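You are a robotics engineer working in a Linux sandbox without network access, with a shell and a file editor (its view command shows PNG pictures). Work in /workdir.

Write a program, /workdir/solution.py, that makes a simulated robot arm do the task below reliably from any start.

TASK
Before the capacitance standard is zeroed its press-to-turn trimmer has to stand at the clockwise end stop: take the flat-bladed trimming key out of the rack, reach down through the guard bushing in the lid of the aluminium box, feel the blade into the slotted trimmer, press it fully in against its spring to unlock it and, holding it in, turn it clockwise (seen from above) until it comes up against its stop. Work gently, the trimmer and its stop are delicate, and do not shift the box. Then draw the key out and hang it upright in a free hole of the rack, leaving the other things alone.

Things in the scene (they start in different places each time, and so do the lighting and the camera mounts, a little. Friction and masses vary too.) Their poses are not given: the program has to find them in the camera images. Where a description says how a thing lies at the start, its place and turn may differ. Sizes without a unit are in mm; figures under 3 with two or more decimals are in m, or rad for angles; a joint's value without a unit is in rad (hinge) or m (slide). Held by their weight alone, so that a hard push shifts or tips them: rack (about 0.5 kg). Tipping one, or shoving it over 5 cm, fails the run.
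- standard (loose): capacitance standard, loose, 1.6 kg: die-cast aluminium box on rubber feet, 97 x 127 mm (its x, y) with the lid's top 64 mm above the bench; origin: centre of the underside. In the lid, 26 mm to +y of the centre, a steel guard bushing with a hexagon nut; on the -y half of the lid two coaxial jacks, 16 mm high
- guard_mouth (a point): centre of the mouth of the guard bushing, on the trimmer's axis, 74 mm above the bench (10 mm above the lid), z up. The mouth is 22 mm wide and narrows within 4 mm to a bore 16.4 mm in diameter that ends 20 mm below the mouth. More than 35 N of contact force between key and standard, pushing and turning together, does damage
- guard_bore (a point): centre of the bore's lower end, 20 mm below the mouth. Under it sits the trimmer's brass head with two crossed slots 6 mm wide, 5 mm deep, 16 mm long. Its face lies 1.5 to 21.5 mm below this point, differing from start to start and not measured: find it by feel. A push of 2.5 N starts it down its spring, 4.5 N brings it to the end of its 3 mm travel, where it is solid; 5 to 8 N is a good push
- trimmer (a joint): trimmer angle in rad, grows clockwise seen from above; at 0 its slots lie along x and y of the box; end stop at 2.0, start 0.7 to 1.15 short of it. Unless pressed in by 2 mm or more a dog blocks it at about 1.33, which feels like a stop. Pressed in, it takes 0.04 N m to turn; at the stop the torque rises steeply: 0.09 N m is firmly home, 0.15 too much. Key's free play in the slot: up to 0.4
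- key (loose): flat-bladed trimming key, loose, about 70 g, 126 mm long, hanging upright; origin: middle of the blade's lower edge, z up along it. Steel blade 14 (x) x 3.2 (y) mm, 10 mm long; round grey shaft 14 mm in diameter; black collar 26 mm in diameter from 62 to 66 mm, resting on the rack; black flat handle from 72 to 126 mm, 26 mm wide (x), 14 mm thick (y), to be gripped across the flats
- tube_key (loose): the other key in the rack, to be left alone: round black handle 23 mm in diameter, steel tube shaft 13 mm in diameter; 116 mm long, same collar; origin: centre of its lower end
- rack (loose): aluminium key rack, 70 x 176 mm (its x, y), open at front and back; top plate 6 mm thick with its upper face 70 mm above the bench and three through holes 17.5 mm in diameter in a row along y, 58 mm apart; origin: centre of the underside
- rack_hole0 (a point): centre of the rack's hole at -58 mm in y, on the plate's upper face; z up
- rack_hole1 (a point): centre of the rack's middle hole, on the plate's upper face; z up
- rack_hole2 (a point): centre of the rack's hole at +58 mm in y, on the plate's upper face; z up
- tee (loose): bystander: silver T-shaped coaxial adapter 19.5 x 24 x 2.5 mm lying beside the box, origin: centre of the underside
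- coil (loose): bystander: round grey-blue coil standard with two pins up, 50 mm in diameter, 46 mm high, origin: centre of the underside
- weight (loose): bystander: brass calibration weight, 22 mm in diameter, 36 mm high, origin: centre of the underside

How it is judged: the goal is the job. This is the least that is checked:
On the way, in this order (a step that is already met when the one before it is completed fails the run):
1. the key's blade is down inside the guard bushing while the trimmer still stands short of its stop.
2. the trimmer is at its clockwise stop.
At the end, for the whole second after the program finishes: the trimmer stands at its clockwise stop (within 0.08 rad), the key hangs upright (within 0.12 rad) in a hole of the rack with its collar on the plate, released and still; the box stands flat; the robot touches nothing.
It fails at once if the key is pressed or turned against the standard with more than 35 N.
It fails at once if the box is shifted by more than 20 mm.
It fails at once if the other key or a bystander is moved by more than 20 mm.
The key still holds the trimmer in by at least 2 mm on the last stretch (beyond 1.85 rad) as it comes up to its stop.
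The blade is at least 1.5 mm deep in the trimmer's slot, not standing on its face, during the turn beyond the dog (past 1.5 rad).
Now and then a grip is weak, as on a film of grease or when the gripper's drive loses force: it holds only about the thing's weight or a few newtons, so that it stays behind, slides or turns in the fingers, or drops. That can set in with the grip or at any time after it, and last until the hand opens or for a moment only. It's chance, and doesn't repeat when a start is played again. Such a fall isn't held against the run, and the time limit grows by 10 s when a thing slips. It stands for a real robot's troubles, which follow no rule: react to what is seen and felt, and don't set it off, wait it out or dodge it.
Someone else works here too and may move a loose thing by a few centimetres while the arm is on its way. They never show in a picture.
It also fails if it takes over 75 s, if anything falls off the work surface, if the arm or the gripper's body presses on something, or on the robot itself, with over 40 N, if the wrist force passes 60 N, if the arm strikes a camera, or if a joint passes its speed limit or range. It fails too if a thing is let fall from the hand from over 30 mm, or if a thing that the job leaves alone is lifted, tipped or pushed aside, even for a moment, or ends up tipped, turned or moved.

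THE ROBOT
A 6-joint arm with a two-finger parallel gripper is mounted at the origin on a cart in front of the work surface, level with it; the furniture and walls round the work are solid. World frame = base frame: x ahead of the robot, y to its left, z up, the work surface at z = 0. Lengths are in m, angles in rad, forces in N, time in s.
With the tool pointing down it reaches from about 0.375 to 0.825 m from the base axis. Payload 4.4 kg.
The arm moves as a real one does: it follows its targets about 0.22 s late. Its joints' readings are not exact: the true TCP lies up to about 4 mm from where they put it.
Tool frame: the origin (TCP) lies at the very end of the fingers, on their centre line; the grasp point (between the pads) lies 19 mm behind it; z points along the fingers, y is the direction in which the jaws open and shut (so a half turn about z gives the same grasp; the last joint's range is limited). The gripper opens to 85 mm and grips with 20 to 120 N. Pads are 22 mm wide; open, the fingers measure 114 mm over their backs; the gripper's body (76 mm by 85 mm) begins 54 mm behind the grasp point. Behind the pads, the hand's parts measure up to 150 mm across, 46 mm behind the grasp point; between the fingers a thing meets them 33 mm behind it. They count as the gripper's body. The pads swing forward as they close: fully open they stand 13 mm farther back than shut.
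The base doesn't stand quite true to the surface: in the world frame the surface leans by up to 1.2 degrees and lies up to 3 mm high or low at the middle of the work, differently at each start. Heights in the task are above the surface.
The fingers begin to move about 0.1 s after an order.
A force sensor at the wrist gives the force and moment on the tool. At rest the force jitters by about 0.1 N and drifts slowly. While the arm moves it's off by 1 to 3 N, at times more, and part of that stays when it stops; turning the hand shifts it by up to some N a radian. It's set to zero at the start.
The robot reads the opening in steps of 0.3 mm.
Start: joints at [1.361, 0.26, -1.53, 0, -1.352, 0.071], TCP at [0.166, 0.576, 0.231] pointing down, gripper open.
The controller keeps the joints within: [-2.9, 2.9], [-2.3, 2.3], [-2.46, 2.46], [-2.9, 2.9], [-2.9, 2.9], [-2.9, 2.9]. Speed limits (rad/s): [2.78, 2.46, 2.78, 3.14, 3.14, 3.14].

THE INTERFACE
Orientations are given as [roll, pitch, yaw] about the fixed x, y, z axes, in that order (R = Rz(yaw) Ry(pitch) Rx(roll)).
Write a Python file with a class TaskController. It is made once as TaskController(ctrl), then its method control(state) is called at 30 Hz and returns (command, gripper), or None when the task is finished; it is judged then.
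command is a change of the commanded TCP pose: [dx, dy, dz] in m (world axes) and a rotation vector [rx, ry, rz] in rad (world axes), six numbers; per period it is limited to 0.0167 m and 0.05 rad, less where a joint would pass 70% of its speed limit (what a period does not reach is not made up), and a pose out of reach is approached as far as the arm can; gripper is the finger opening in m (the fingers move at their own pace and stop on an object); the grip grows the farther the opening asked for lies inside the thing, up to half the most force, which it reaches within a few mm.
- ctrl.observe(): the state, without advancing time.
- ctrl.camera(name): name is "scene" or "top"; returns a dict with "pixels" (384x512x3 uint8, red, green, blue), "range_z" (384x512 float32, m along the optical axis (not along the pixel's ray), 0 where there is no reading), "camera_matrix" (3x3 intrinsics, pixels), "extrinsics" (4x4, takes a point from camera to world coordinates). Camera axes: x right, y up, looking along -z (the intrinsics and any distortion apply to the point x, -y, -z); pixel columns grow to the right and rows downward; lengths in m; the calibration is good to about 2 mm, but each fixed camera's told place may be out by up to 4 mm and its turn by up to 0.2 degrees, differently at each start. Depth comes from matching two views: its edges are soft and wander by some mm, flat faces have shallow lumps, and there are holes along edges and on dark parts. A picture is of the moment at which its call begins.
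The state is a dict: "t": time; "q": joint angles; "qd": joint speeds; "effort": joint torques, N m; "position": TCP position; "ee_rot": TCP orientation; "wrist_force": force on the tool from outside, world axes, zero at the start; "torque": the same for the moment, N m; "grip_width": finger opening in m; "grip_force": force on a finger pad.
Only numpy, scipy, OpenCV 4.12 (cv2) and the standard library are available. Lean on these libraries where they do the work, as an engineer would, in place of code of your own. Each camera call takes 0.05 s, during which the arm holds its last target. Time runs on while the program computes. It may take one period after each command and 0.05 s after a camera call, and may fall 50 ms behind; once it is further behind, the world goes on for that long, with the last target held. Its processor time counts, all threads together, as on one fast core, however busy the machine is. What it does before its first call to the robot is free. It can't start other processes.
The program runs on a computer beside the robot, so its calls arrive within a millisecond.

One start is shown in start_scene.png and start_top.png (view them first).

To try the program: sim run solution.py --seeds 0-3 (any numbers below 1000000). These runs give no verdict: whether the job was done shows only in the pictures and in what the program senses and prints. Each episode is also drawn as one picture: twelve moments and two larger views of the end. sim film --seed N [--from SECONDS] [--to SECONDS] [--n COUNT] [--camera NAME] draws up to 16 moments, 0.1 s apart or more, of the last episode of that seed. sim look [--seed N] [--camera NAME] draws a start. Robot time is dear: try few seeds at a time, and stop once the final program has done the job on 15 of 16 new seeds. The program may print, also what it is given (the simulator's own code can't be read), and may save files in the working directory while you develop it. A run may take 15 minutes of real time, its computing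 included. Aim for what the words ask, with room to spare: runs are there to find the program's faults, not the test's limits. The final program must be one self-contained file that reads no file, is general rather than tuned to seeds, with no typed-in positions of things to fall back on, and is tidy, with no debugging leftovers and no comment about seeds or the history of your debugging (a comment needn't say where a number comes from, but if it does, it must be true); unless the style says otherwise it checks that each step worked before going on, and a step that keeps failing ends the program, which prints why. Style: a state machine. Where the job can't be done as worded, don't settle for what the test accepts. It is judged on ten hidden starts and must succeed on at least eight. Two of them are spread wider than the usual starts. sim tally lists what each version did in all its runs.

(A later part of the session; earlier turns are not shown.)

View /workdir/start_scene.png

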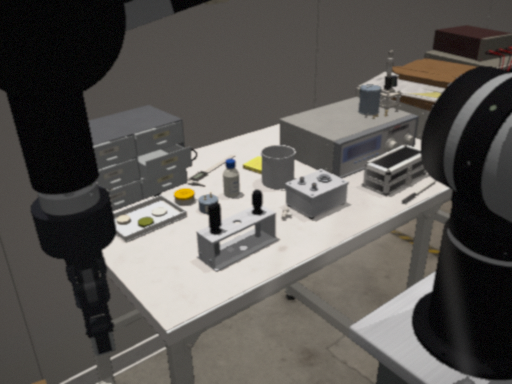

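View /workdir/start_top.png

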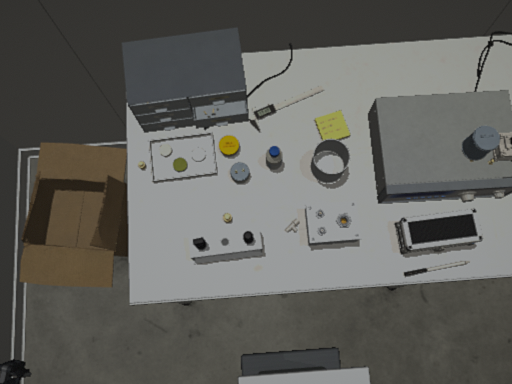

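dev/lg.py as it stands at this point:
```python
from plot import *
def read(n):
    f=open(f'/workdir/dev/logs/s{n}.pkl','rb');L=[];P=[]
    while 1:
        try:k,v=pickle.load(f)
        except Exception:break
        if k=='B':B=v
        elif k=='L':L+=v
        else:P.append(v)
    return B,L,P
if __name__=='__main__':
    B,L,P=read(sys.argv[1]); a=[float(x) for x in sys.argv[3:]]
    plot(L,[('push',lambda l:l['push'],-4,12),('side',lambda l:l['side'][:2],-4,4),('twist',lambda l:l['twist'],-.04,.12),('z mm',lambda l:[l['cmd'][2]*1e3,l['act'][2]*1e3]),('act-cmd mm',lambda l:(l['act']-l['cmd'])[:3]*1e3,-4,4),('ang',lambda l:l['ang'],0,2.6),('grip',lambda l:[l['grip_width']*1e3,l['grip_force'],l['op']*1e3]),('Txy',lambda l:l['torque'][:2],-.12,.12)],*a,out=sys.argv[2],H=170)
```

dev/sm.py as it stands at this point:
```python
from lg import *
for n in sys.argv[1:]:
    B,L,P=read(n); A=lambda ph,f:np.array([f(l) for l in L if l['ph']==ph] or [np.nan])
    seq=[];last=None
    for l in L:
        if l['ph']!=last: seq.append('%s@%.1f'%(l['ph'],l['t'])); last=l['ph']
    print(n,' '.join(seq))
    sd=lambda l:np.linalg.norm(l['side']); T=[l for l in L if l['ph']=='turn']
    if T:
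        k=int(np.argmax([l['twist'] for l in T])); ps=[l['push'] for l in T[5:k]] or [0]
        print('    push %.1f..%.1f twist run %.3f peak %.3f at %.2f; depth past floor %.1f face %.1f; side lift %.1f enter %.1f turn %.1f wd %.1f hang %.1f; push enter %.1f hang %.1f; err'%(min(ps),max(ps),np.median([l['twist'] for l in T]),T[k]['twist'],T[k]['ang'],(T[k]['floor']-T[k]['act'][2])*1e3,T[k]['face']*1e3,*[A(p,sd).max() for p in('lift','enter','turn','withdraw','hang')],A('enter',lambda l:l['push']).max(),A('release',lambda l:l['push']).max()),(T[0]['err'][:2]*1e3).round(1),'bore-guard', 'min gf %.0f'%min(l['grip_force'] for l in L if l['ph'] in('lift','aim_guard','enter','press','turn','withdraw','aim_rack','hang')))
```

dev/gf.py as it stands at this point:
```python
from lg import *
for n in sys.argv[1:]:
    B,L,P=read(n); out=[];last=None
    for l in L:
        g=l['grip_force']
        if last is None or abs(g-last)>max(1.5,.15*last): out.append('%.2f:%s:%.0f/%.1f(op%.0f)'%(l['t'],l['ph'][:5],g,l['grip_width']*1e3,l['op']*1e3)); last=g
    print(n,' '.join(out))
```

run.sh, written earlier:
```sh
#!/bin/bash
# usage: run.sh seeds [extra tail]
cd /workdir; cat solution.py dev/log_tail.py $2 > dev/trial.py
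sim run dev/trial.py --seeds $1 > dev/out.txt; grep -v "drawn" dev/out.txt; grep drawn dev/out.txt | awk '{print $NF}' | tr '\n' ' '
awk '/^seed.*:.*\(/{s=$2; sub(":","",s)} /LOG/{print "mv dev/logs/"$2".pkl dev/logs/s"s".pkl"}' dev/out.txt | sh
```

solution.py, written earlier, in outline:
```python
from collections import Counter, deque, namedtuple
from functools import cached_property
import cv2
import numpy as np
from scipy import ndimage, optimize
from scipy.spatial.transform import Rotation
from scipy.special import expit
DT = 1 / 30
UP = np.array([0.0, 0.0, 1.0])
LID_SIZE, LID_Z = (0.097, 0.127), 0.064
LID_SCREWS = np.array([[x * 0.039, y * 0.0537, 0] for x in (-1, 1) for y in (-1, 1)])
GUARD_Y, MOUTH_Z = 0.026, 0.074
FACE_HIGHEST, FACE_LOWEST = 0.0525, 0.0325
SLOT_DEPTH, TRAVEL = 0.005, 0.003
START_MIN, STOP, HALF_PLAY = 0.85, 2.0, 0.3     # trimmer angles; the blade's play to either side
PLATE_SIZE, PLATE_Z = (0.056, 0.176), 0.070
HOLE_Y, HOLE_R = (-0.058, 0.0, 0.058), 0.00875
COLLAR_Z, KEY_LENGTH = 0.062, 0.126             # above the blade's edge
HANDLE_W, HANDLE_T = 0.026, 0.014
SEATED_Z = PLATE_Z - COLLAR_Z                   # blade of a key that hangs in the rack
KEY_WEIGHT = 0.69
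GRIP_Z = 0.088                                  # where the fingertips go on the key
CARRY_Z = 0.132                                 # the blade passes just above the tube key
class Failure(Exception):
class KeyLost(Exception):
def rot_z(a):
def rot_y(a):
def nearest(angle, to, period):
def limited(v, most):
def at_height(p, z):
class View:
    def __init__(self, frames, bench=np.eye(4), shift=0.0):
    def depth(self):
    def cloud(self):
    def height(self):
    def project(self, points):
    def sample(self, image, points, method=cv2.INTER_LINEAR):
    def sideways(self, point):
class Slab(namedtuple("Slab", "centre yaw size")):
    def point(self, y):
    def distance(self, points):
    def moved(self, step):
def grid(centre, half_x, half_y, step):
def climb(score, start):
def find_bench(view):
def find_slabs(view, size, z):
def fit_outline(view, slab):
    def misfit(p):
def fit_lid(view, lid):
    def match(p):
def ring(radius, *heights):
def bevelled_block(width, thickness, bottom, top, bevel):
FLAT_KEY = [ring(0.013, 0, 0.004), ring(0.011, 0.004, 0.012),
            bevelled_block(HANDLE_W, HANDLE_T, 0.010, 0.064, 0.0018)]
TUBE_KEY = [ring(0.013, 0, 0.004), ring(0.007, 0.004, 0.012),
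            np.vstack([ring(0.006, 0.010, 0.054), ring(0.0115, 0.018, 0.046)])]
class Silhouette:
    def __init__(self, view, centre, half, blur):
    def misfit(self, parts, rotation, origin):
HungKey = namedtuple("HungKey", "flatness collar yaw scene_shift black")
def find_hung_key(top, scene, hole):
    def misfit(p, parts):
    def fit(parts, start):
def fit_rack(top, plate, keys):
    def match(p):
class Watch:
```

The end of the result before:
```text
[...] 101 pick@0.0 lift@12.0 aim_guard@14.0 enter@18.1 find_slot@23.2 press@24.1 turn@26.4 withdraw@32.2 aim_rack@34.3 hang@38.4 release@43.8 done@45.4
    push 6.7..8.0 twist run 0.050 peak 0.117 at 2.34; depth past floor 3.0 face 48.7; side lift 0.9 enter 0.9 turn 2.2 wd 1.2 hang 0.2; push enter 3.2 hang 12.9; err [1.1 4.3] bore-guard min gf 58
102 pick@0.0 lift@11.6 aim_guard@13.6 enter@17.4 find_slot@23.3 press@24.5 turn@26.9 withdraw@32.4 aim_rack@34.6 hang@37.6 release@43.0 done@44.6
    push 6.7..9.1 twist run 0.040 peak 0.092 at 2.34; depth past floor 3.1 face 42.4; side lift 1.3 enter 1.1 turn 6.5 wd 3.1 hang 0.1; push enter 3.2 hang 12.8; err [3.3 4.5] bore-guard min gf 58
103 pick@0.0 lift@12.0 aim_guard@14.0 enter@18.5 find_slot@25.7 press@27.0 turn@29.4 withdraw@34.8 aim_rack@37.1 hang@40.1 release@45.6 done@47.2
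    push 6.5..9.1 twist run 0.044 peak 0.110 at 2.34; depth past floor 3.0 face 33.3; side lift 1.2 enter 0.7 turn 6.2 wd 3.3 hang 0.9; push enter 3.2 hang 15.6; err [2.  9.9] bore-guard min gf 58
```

```bash
cd /workdir/dev && cat > t20.py <<'EOF'
import sys
sys.argv=['x']
from lg import *
sys.path.insert(0,'/workdir')
import solution as S
for n in list(range(16))+[100,101,102,103]:
    try: B,L,P=read(n)
    except: continue
    c=S.TaskController(None)
    top=S.View([p[4] for p in P[:3]],B); sc=S.View([P[3][4]],B)
    c.locate_rack(top,sc)
    k=[l for l in L if l['ph']=='lift']
    if not k: continue
    e=k[0]['err']*1e3; d=c.other_key-c.key.collar; u=d/np.linalg.norm(d)
    side=sc.sideways(c.key.collar); fw=np.cross([0,0,1],side)
    ang=(c.key.yaw-np.arctan2(u[1],u[0])+np.pi/2)%np.pi-np.pi/2
    print(n,'err',e[:2].round(1),'toward tube %.1f'%(e@u),'dist %.0f'%(np.linalg.norm(d)*1e3),'keyx vs row %.2f'%ang,'| side err %.1f shift %.1f | fw err %.1f shift %.1f'%(e@side,c.scene_shift@side*1e3,e@fw,c.scene_shift@fw*1e3), 'z shift %.1f'%(c.scene_shift[2]*1e3))
print(top.eye)
EOF
python3 t20.py
```

View /workdir/pics/film_59_103.png

```text
0 err [1.3 1.9] toward tube -1.7 dist 116 keyx vs row -0.39 | side err -2.3 shift -5.6 | fw err 0.3 shift 3.1 z shift 3.8
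1 err [-4.1  7.3] toward tube 7.1 dist 116 keyx vs row 0.09 | side err -3.4 shift -1.2 | fw err -7.7 shift -1.0 z shift -1.8
2 err [2.  3.2] toward tube -3.6 dist 116 keyx vs row -0.26 | side err -3.8 shift 0.0 | fw err 0.3 shift 3.0 z shift 5.4
3 err [-1.8 -0.7] toward tube 1.0 dist 116 keyx vs row -0.01 | side err 1.4 shift 4.2 | fw err -1.4 shift -0.9 z shift -0.1
4 err [-4.8  3.1] toward tube 2.1 dist 116 keyx vs row -0.01 | side err 0.3 shift 2.4 | fw err -5.7 shift -2.1 z shift -3.5
5 err [-2.3  1.3] toward tube -0.6 dist 115 keyx vs row -0.18 | side err -0.1 shift 3.5 | fw err -2.6 shift -1.4 z shift -1.6
6 err [-1.3  1.7] toward tube -1.5 dist 116 keyx vs row 0.25 | side err -0.9 shift 3.3 | fw err -1.9 shift -1.0 z shift -0.9
7 err [-0.9  4.3] toward tube 4.4 dist 116 keyx vs row -0.33 | side err -3.0 shift -2.8 | fw err -3.2 shift 1.2 z shift 2.3
8 err [-1.5  0.9] toward tube -0.7 dist 116 keyx vs row -0.20 | side err 0.1 shift 3.0 | fw err -1.7 shift -2.4 z shift -4.4
9 err [4.6 3.7] toward tube -2.5 dist 116 keyx vs row -0.24 | side err -5.7 shift -4.0 | fw err 1.5 shift 3.3 z shift 6.0
10 err [-0.8  3.9] toward tube 3.9 dist 116 keyx vs row -0.15 | side err -2.4 shift -1.0 | fw err -3.1 shift -0.3 z shift -0.5
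11 err [-7.2  1.6] toward tube -0.0 dist 116 keyx vs row 0.05 | side err 3.4 shift 2.5 | fw err -6.6 shift 0.7 z shift 0.9
12 err [-1.7  5.5] toward tube 5.0 dist 116 keyx vs row 0.16 | side err -3.1 shift -3.5 | fw err -4.9 shift -1.2 z shift -2.0
13 err [1.3 3.1] toward tube 3.4 dist 116 keyx vs row 0.28 | side err -3.3 shift -2.5 | fw err -1.0 shift 1.6 z shift 3.1
14 err [-3.4  6.9] toward tube 7.3 dist 116 keyx vs row -0.29 | side err -3.9 shift 0.3 | fw err -6.6 shift -0.0 z shift 0.0
15 err [-1.6  5.2] toward tube 5.0 dist 116 keyx vs row 0.23 | side err -2.9 shift -5.2 | fw err -4.6 shift 2.3 z shift 5.1
100 err [-3.9 -3.9] toward tube 2.8 dist 116 keyx vs row -0.11 | side err 5.3 shift 3.1 | fw err -1.6 shift -2.7 z shift -3.5
101 err [0.9 4.1] toward tube -4.2 dist 116 keyx vs row 0.22 | side err -4.0 shift 3.4 | fw err -1.1 shift -1.3 z shift -1.5
102 err [3.3 4.5] toward tube 4.4 dist 116 keyx vs row -0.06 | side err -5.6 shift -4.9 | fw err -0.4 shift 2.9 z shift 5.8
103 err [1.9 9.7] toward tube 9.5 dist 116 keyx vs row 0.27 | side err -8.9 shift -11.3 | fw err -4.4 shift -3.1 z shift -5.6
[0.28233029 0.07670679 1.37907965]
```

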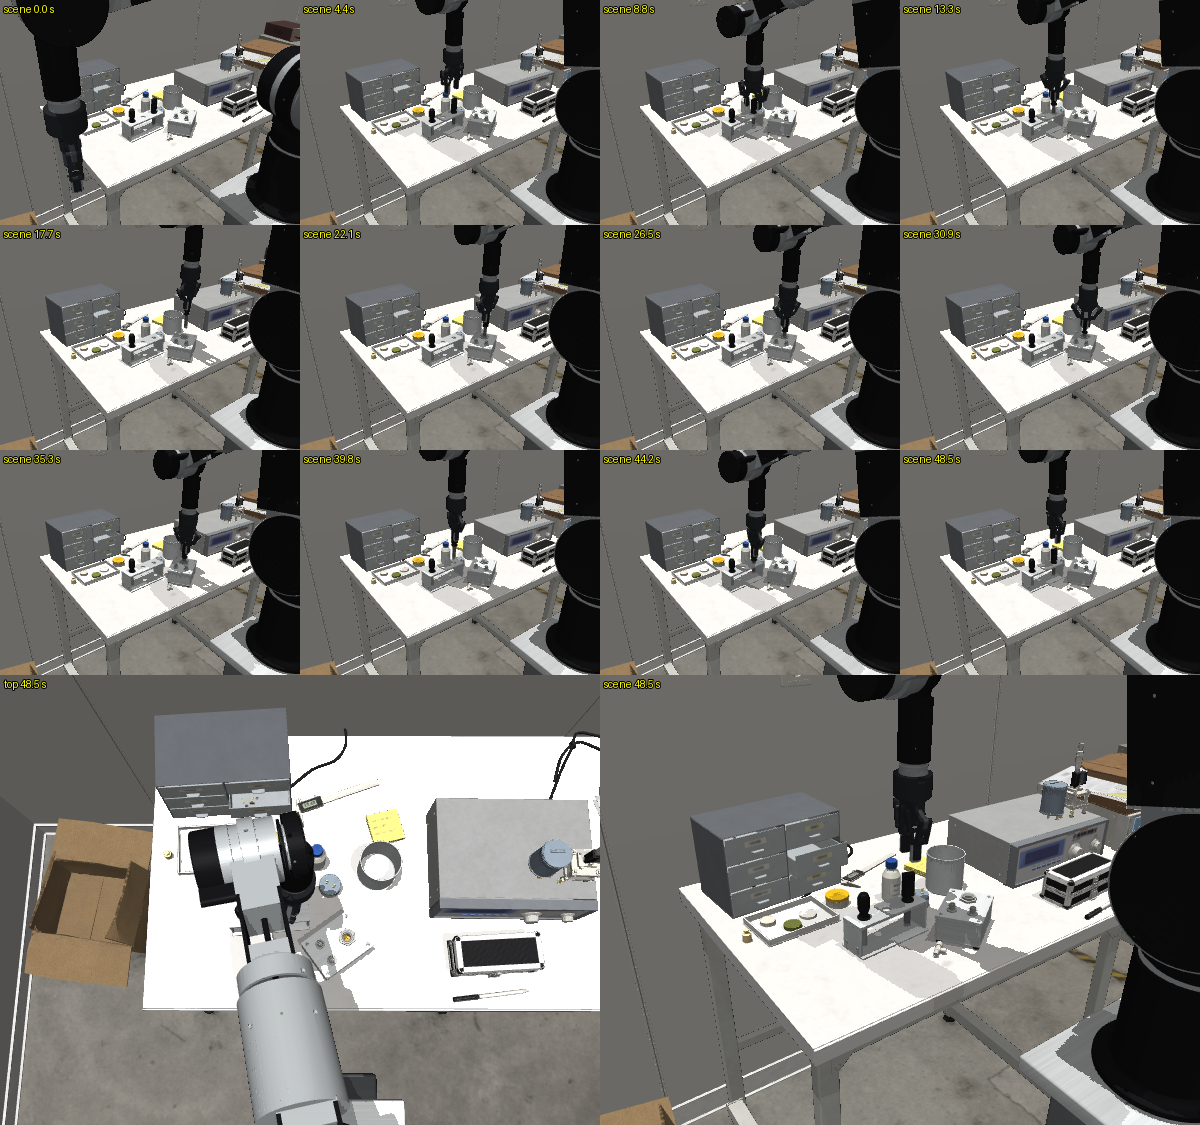

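```bash
cd /workdir && md5sum solution.py && sim run solution.py --seeds 104-107
```

```text
5b707c6f8c0170497fbcde4e84d210a7  solution.py
seed 104: ran (46.51 s, 0.88 s of it while the program computed)
  peaks (forces smoothed over 0.04 s; joint_speed as a share of its limit): {'wrist_N': 9.15, 'joint_speed': 0.51}
  printed:
    Done: the trimmer is at its stop and the key hangs in the rack.
seed 105: ran (71.93 s, 1.04 s of it while the program computed)
  peaks (forces smoothed over 0.04 s; joint_speed as a share of its limit): {'wrist_N': 28.31, 'joint_speed': 0.42}
  printed:
    12.2 s, lift: the grip is weak
    25.9 s, enter: the blade missed the bushing
    43.0 s, turn: the push has gone to 16.1 N
    48.5 s, turn: the push has gone to 19.7 N
    54.1 s, turn: the push has gone to 18.2 N
    59.7 s, turn: the push has gone to 18.8 N
    65.1 s, turn: the push has gone to 16.9 N
    70.6 s, turn: the push has gone to 18.3 N
    Giving up in state 'turn': 'press' keeps failing (the push has gone to 18.3 N).
seed 106: ran (50.0 s, 0.83 s of it while the program computed)
  peaks (forces smoothed over 0.04 s; joint_speed as a share of its limit): {'wrist_N': 9.62, 'joint_speed': 0.42}
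  printed:
    Done: the trimmer is at its stop and the key hangs in the rack.
seed 107: ran (46.58 s, 0.42 s of it while the program computed)
  peaks (forces smoothed over 0.04 s; joint_speed as a share of its limit): {'wrist_N': 13.48, 'joint_speed': 0.42}
  printed:
    Done: the trimmer is at its stop and the key hangs in the rack.
seed 104 drawn, picture: /workdir/pics/film_63_104.png
seed 105 drawn, picture: /workdir/pics/film_63_105.png
seed 106 drawn, picture: /workdir/pics/film_63_106.png
seed 107 drawn, picture: /workdir/pics/film_63_107.png
4 run
```

View /workdir/pics/film_63_105.png

```bash
cd /workdir/dev && sim film --seed 105 --from 20 --to 46 --n 12 --camera scene; ./run.sh 105; echo; python3 sm.py 105; python3 gf.py 105
```

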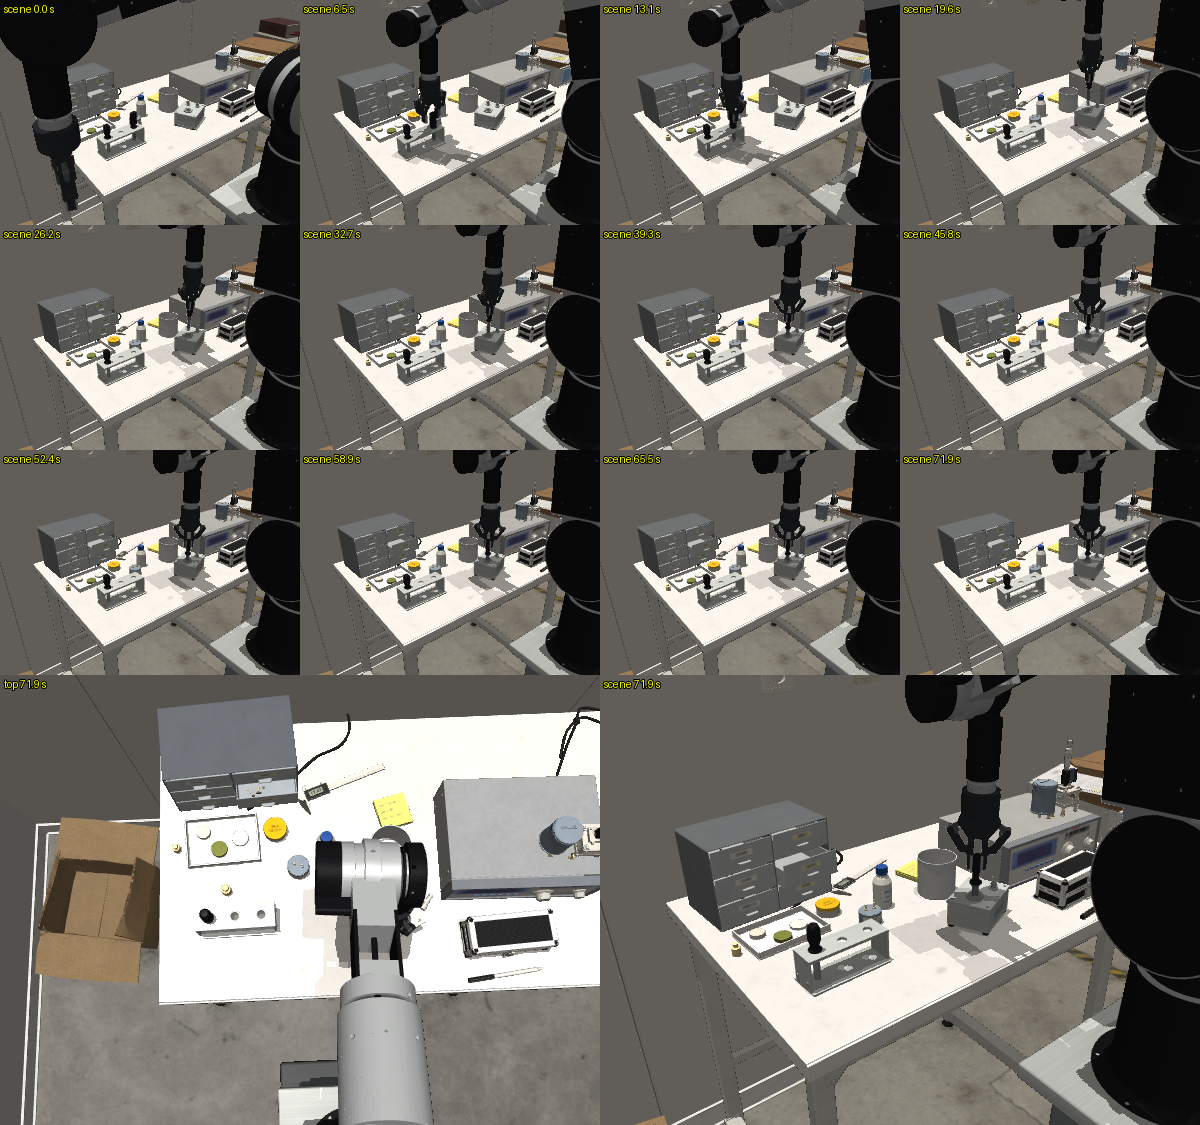

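```text
picture: /workdir/dev/pics/part_0_105.png
seed 105: ran (45.5 s, 0.3 s of it while the program computed)
  peaks (forces smoothed over 0.04 s; joint_speed as a share of its limit): {'wrist_N': 8.94, 'joint_speed': 0.42}
  printed:
    LOG r81687
       sight 0.0 1.0 0.000
       sight -1.1 0.9 0.005
       sight -3.2 0.9 0.009
       sight -1.0 -0.2 0.003
    Done: the trimmer is at its stop and the key hangs in the rack.
1 run
/workdir/pics/film_64_105.png 
105 pick@0.0 lift@11.0 aim_guard@13.0 enter@17.2 find_slot@22.6 press@23.5 turn@26.0 withdraw@31.6 aim_rack@33.8 hang@37.1 release@42.5 done@44.1
    push 6.5..8.4 twist run 0.071 peak 0.126 at 2.33; depth past floor 3.0 face 46.6; side lift 1.3 enter 0.3 turn 5.4 wd 3.8 hang 0.1; push enter 3.0 hang 9.6; err [2.1 8.8] bore-guard min gf 58
105 0.00:pick:0/85.5(op60) 10.65:pick:22/13.7(op8) 10.68:pick:58/13.4(op7) 42.68:relea:0/16.8(op44)
```

View /workdir/dev/pics/part_0_105.png

```bash
cd /workdir/dev && python3 lg.py 105 o.png 13 34
```

View /workdir/dev/o.png

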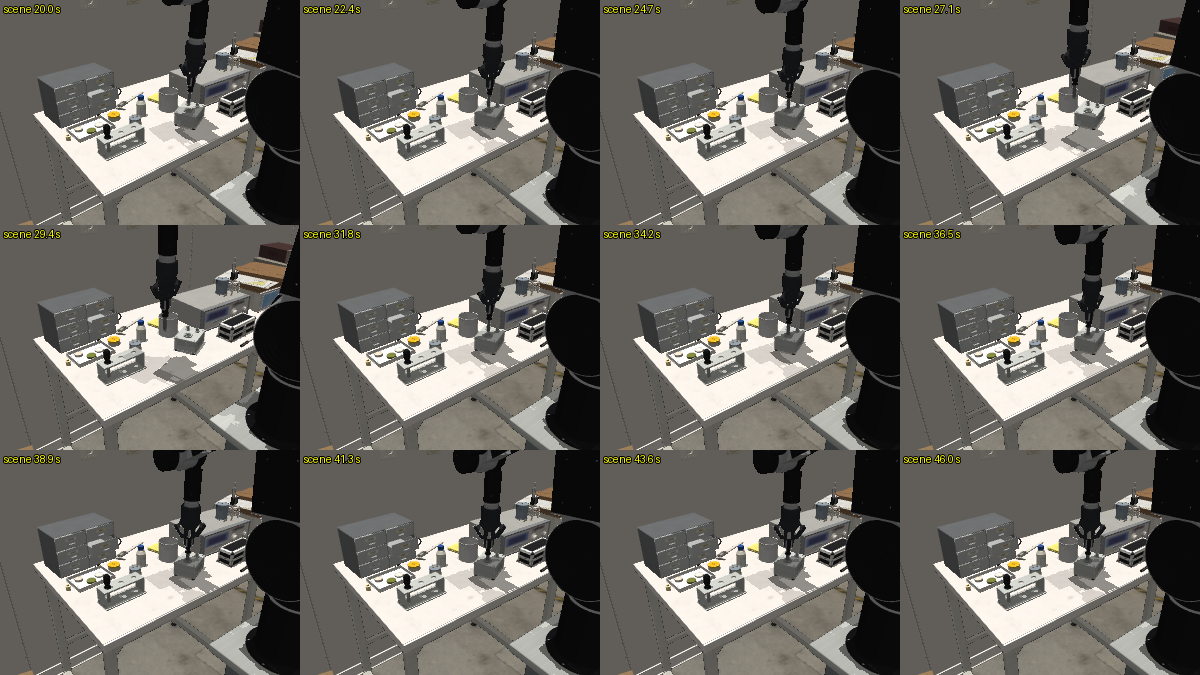

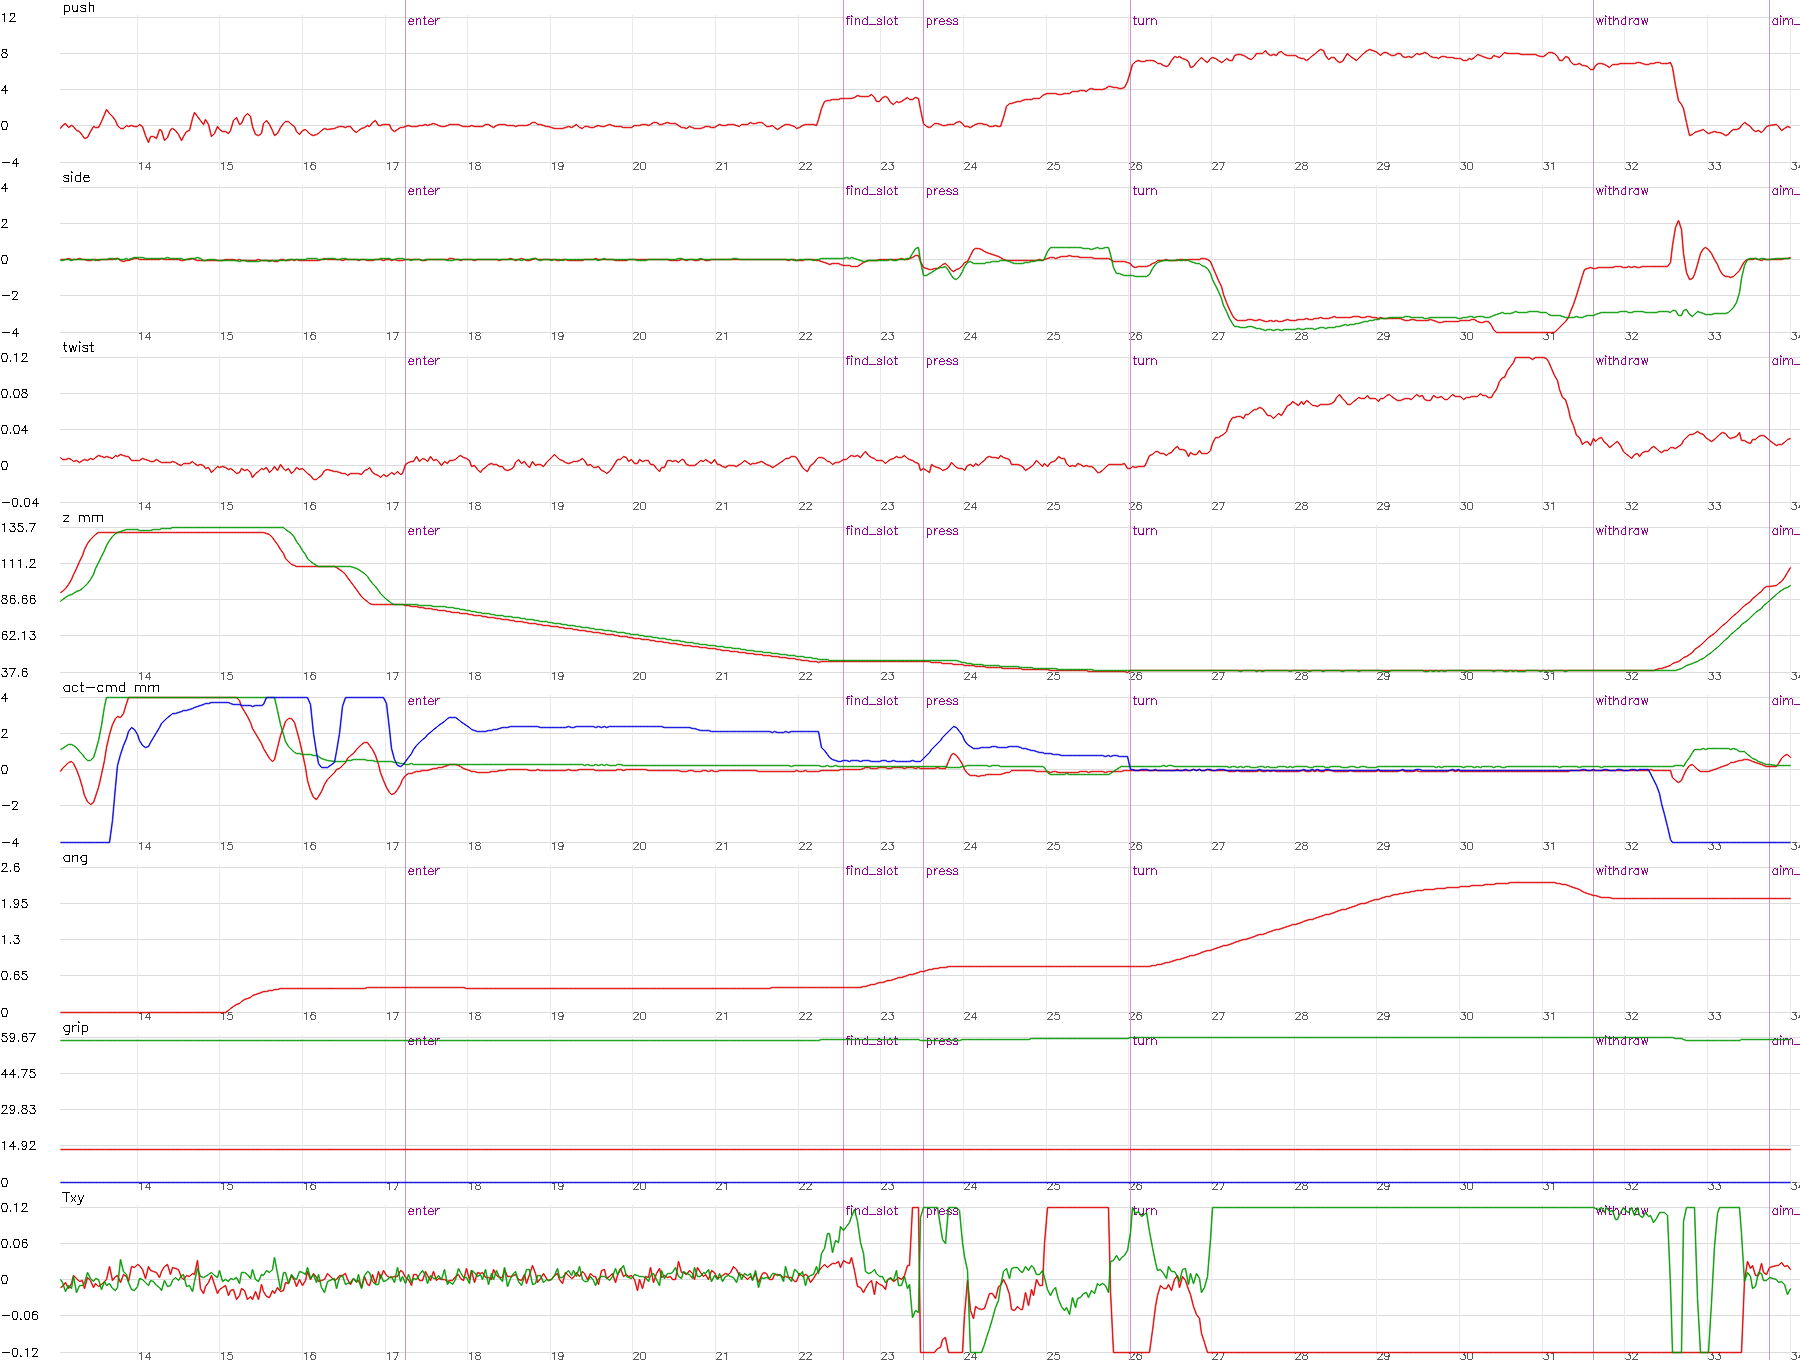

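```bash
cd /workdir/dev && cp logs/s105.pkl logs/s105good.pkl && cat > f_R.py <<'EOF'
def _r(s,f,age):
    if s.name=='lift' and age>.4 and not f.get('a'): f['a']=1; s.distrust=True
WEAK=None;OTHER=_r
EOF
./run.sh 105 "dev/faults.py dev/f_R.py"; echo; cp logs/s105.pkl logs/sR.pkl; python3 sm.py R; python3 lg.py R o.png 10 40
```

View /workdir/dev/o.png

```text
seed 105: ran (50.53 s, 0.53 s of it while the program computed)
  peaks (forces smoothed over 0.04 s; joint_speed as a share of its limit): {'wrist_N': 11.45, 'joint_speed': 0.42}
  printed:
    LOG r81687
    12.5 s, lift: the grip is weak
       sight -0.9 0.3 -0.002
       sight -2.4 1.1 0.000
       sight -2.2 1.0 0.051
       sight 0.8 -0.1 0.004
    Done: the trimmer is at its stop and the key hangs in the rack.
1 run
/workdir/pics/film_65_105.png 
R pick@0.0 lift@11.3 hang@12.5 regrip@14.3 lift@16.0 aim_guard@17.9 enter@22.2 find_slot@27.5 press@28.4 turn@30.9 withdraw@36.6 aim_rack@38.8 hang@42.2 release@47.6 done@49.2
    push 6.5..7.8 twist run 0.067 peak 0.127 at 2.34; depth past floor 3.0 face 46.6; side lift 1.4 enter 0.4 turn 2.6 wd 1.8 hang 0.3; push enter 2.8 hang 10.0; err [2.8 9.4] bore-guard min gf 58
```

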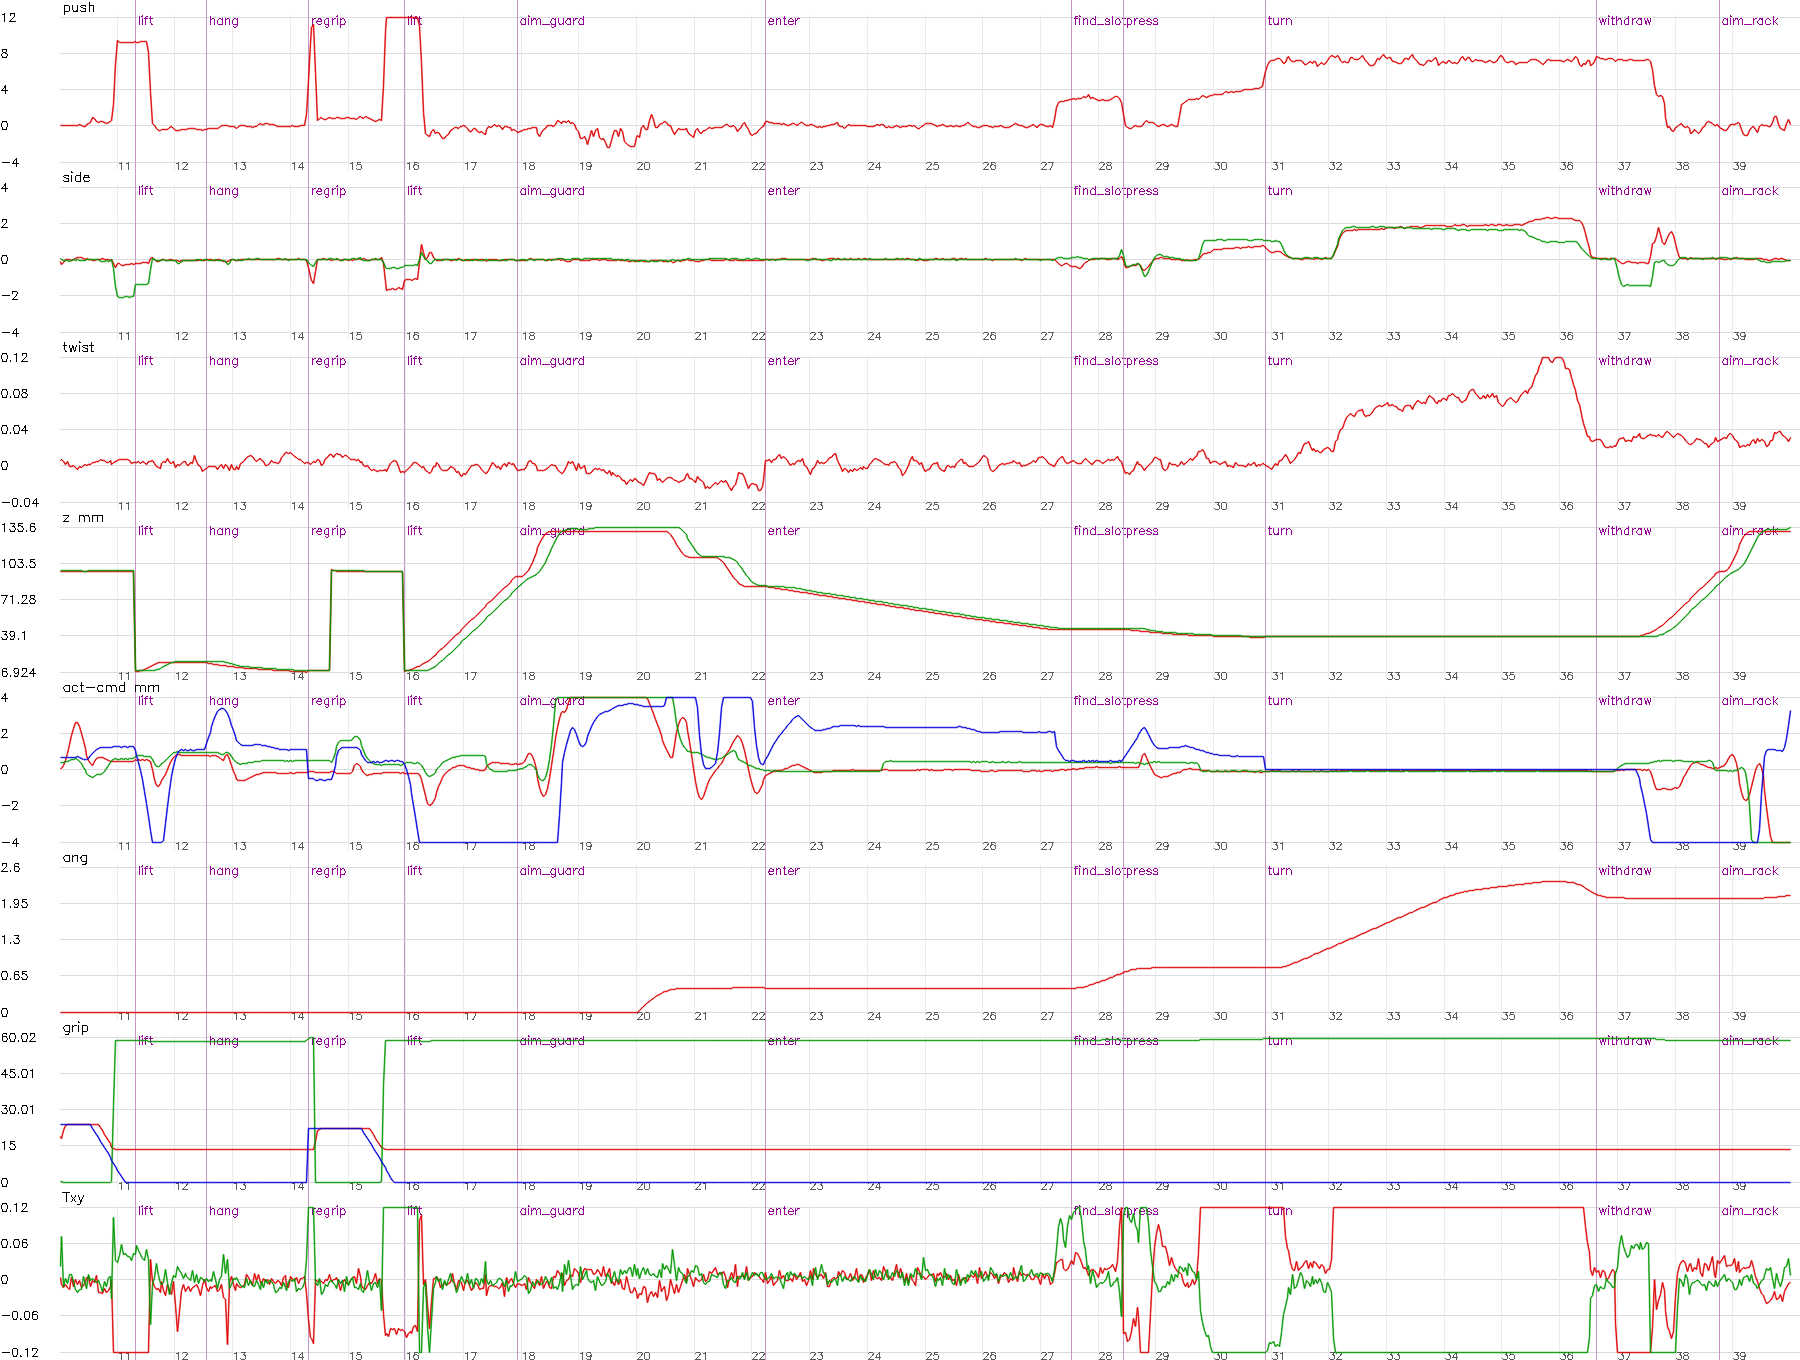

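```bash
cd /workdir/dev && cat > t21.py <<'EOF'
import sys
names=sys.argv[1:]; sys.argv=['x']
from lg import *
sys.path.insert(0,'/workdir')
import solution as S
rng=np.random.default_rng(0); crops=[]
for n in names:
    B,L,P=read(n)
    c=S.TaskController(None)
    c.locate_rack(S.View([p[4] for p in P[:3]],B),S.View([P[3][4]],B))
    for ph,cam,t,tip,f in P[4:]:
        if cam!='scene' or ph not in('aim_guard','withdraw','aim_rack','lift'): continue
        v=S.View([f],B,c.scene_shift); r=[]
        for k in range(12):
            d=rng.normal(0,.0005,3); s=S.sight_key(v,tip+d,c.black,.052)
            if s: r.append([(s[0]+d@v.sideways(tip))*1e3,(s[1]+d[2])*1e3,s[2]])
        r=np.array(r)
        if len(r): print(n,ph,'%.1f'%t,len(r),'across %.1f..%.1f  mid %.1f..%.1f up %.1f..%.1f lean %.3f..%.3f'%(r[:,0].min(),r[:,0].max(),(r[:,0]+30*r[:,2]).min(),(r[:,0]+30*r[:,2]).max(),r[:,1].min(),r[:,1].max(),r[:,2].min(),r[:,2].max()))
        else: print(n,ph,None)
        if n in('R','105good'):
            u,w=np.round(v.project(tip+[0,0,.04])).astype(int); im=cv2.resize(f['pixels'][w-35:w+35,u-20:u+20,::-1],None,fx=6,fy=6,interpolation=cv2.INTER_CUBIC); crops.append(im)
cv2.imwrite('o.png',np.hstack(crops))
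EOF
python3 t21.py R 105good 100 101 102 103 2 4 5 6 7 12 13 14 15
```

View /workdir/dev/o.png

```text
R lift 17.9 12 across -1.0..-0.2  mid -1.0..-0.3 up 0.2..1.1 lean -0.005..0.000
R aim_guard 21.3 12 across -2.7..-2.2  mid -2.7..-2.2 up 0.8..1.5 lean 0.000..0.000
R withdraw 38.8 12 across -2.4..-2.2  mid -0.7..-0.6 up 0.8..1.3 lean 0.051..0.056
R aim_rack 41.3 12 across 0.2..0.8  mid 0.4..0.9 up -0.5..0.4 lean 0.002..0.007
105good lift 13.0 12 across -0.6..0.2  mid -0.3..0.3 up 0.2..1.6 lean 0.001..0.010
105good aim_guard 16.3 12 across -1.6..-1.0  mid -1.1..-0.9 up 0.2..1.2 lean 0.000..0.019
105good withdraw 33.8 12 across -3.1..-2.4  mid -3.0..-2.4 up 0.3..1.2 lean 0.000..0.006
105good aim_rack 36.2 12 across -1.3..-0.5  mid -1.2..-0.4 up -0.6..0.4 lean 0.000..0.004
100 lift 13.3 12 across -0.7..-0.0  mid -0.9..-0.2 up 0.1..1.6 lean -0.006..-0.003
100 aim_guard 16.1 12 across -1.3..-0.4  mid -1.3..-0.4 up 0.9..2.0 lean -0.002..0.000
100 withdraw 35.6 12 across -0.4..0.5  mid -0.4..0.3 up -0.4..0.4 lean -0.007..-0.001
100 aim_rack 38.4 12 across -0.7..0.2  mid -0.7..0.0 up -0.6..0.9 lean -0.005..-0.000
101 lift 14.0 12 across 1.1..1.7  mid 1.2..1.7 up -0.8..0.5 lean 0.001..0.004
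101 aim_guard 17.1 12 across -0.5..-0.0  mid -0.5..-0.0 up 1.4..2.2 lean 0.000..0.000
101 withdraw 34.3 12 across -1.1..-0.4  mid -0.9..-0.3 up 1.5..2.1 lean -0.000..0.004
101 aim_rack 37.4 12 across 1.5..2.0  mid 1.6..2.0 up -0.6..-0.2 lean -0.002..0.002
102 lift 13.6 12 across 0.8..1.7  mid 0.8..1.5 up -0.6..0.2 lean -0.005..0.001
102 aim_guard 16.5 12 across -0.4..0.3  mid -0.4..0.3 up -1.4..-0.5 lean -0.001..0.002
102 withdraw 34.6 12 across -1.5..-1.3  mid -1.1..-1.0 up -1.2..-0.5 lean 0.011..0.014
102 aim_rack 36.7 12 across -0.3..0.5  mid -0.2..0.5 up -0.9..0.1 lean 0.000..0.003
103 lift 14.0 12 across -0.5..0.1  mid -0.4..0.1 up -0.7..0.1 lean 0.000..0.005
103 aim_guard 17.5 12 across -1.0..-0.5  mid -0.5..-0.2 up -1.5..-0.8 lean 0.007..0.015
103 withdraw 37.1 12 across -1.3..-0.5  mid -1.2..-0.5 up -1.9..-1.3 lean -0.000..0.003
103 aim_rack 39.2 12 across -2.4..-1.6  mid -2.3..-1.6 up -1.2..-0.7 lean -0.000..0.002
2 lift 14.1 12 across -0.1..0.8  mid -0.1..0.6 up -0.6..0.2 lean -0.006..0.000
2 aim_guard 16.4 12 across -0.3..0.4  mid -0.4..0.3 up -1.2..-0.3 lean -0.004..0.000
2 withdraw None
2 withdraw 47.8 12 across -1.6..-0.8  mid -1.4..-0.8 up -0.9..-0.3 lean -0.000..0.007
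2 aim_rack 50.2 12 across -1.1..-0.2  mid -0.9..-0.2 up -0.3..0.2 lean 0.000..0.007
4 lift 14.0 12 across -0.6..-0.0  mid -0.3..0.1 up -0.0..0.9 lean 0.005..0.011
4 aim_guard 16.6 12 across -1.2..-0.6  mid -1.4..-0.7 up -0.1..1.0 lean -0.009..-0.003
4 aim_guard 17.7 12 across -2.2..-2.0  mid 0.1..0.4 up 0.8..1.4 lean 0.073..0.081
4 aim_guard 18.8 12 across -0.8..-0.2  mid -0.8..-0.2 up 0.7..1.4 lean -0.002..0.002
4 withdraw 41.6 12 across -1.8..-1.4  mid -1.8..-1.4 up -1.4..-0.6 lean -0.002..0.002
4 aim_rack 45.8 12 across 0.2..1.0  mid 0.3..0.9 up -1.5..-0.5 lean -0.003..0.002
5 lift 13.9 12 across 1.1..1.6  mid 1.2..1.6 up -1.9..-0.9 lean 0.000..0.003
5 aim_guard 16.4 12 across -1.4..-0.5  mid -1.3..-0.6 up -0.5..-0.1 lean -0.000..0.003
5 withdraw 36.3 12 across -1.1..-0.5  mid -1.2..-0.6 up -1.7..-0.4 lean -0.007..0.000
6 lift 13.8 12 across 0.4..1.1  mid 0.4..1.0 up -0.4..0.7 lean -0.003..0.001
6 aim_guard 16.6 12 across -0.4..0.4  mid -0.4..0.1 up -0.1..0.6 lean -0.011..0.000
6 withdraw 42.2 12 across -1.2..-0.5  mid -1.2..-0.5 up -0.3..0.5 lean -0.000..0.002
6 aim_rack 44.8 12 across -0.3..0.3  mid -0.3..0.2 up -0.6..0.2 lean -0.003..0.002
7 lift 21.9 12 across 0.1..0.8  mid 0.3..0.8 up -1.2..-0.3 lean -0.000..0.005
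7 aim_guard 24.1 12 across -0.5..0.3  mid -0.5..0.0 up 0.1..0.9 lean -0.009..0.000
7 aim_guard 26.6 12 across 0.4..1.1  mid 0.5..1.0 up -1.2..0.1 lean -0.004..0.001
7 aim_guard 29.3 12 across 0.1..0.6  mid -0.1..0.2 up -0.1..0.9 lean -0.012..-0.005
7 withdraw 47.5 12 across -1.6..-0.7  mid -1.5..-0.9 up -1.2..-0.3 lean -0.004..0.001
7 aim_rack 49.5 12 across -2.4..-1.7  mid -2.1..-1.5 up -0.7..0.6 lean 0.005..0.015
7 aim_rack 52.2 12 across -2.7..-1.8  mid -2.6..-1.8 up 0.7..1.4 lean -0.002..0.003
7 aim_rack 55.5 12 across -1.6..-1.0  mid -1.4..-0.9 up -0.7..0.3 lean 0.004..0.008
12 lift 13.9 12 across -0.4..0.2  mid -0.4..0.1 up 0.2..1.6 lean -0.002..0.001
12 aim_guard 16.3 12 across -1.5..-0.6  mid -1.5..-0.7 up 2.3..3.1 lean -0.003..0.003
12 withdraw 35.4 12 across -0.9..-0.2  mid -0.9..-0.4 up 1.4..2.4 lean -0.008..-0.000
12 aim_rack 37.4 12 across 0.2..0.9  mid 0.3..0.9 up 0.0..1.3 lean 0.000..0.006
13 lift 14.2 12 across 0.9..1.3  mid 1.0..1.3 up -1.2..0.0 lean 0.002..0.007
13 aim_guard 16.7 12 across 1.0..1.5  mid 1.0..1.5 up 0.2..0.8 lean 0.000..0.000
13 withdraw 37.3 12 across -0.7..0.1  mid -0.4..0.2 up -0.2..0.6 lean 0.001..0.011
13 aim_rack 39.8 12 across -1.8..-1.1  mid -1.5..-1.0 up -0.3..0.4 lean 0.003..0.008
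14 lift 13.1 12 across 0.8..1.4  mid 0.9..1.4 up -0.8..0.1 lean -0.003..0.001
14 aim_guard 15.6 12 across -1.6..-0.9  mid -1.6..-1.0 up -1.8..-1.0 lean -0.000..0.002
14 aim_guard 22.2 12 across 1.3..1.7  mid 1.3..1.7 up -1.2..-0.0 lean -0.006..0.000
14 aim_guard 24.8 12 across -1.0..-0.3  mid -0.9..-0.2 up -1.7..-0.8 lean 0.000..0.004
14 withdraw 48.1 12 across -0.9..-0.2  mid -0.8..-0.2 up -1.7..-0.8 lean 0.000..0.003
14 aim_rack 50.6 12 across 1.1..1.9  mid 1.1..1.9 up -1.6..-0.4 lean -0.002..0.002
15 lift 13.7 12 across 0.3..1.2  mid 0.5..1.2 up -1.4..-0.4 lean -0.000..0.006
15 aim_guard 16.8 12 across -0.5..-0.3  mid -0.5..-0.3 up -1.6..-0.8 lean 0.000..0.000
15 withdraw 33.8 12 across -2.1..-1.7  mid -1.5..-1.3 up -2.6..-1.8 lean 0.013..0.021
15 withdraw 44.6 12 across -1.2..-0.4  mid -0.9..-0.4 up -1.6..-1.0 lean 0.000..0.009
15 aim_rack 46.6 12 across 0.9..1.5  mid 0.8..1.3 up -1.1..-0.5 lean -0.007..0.000
```

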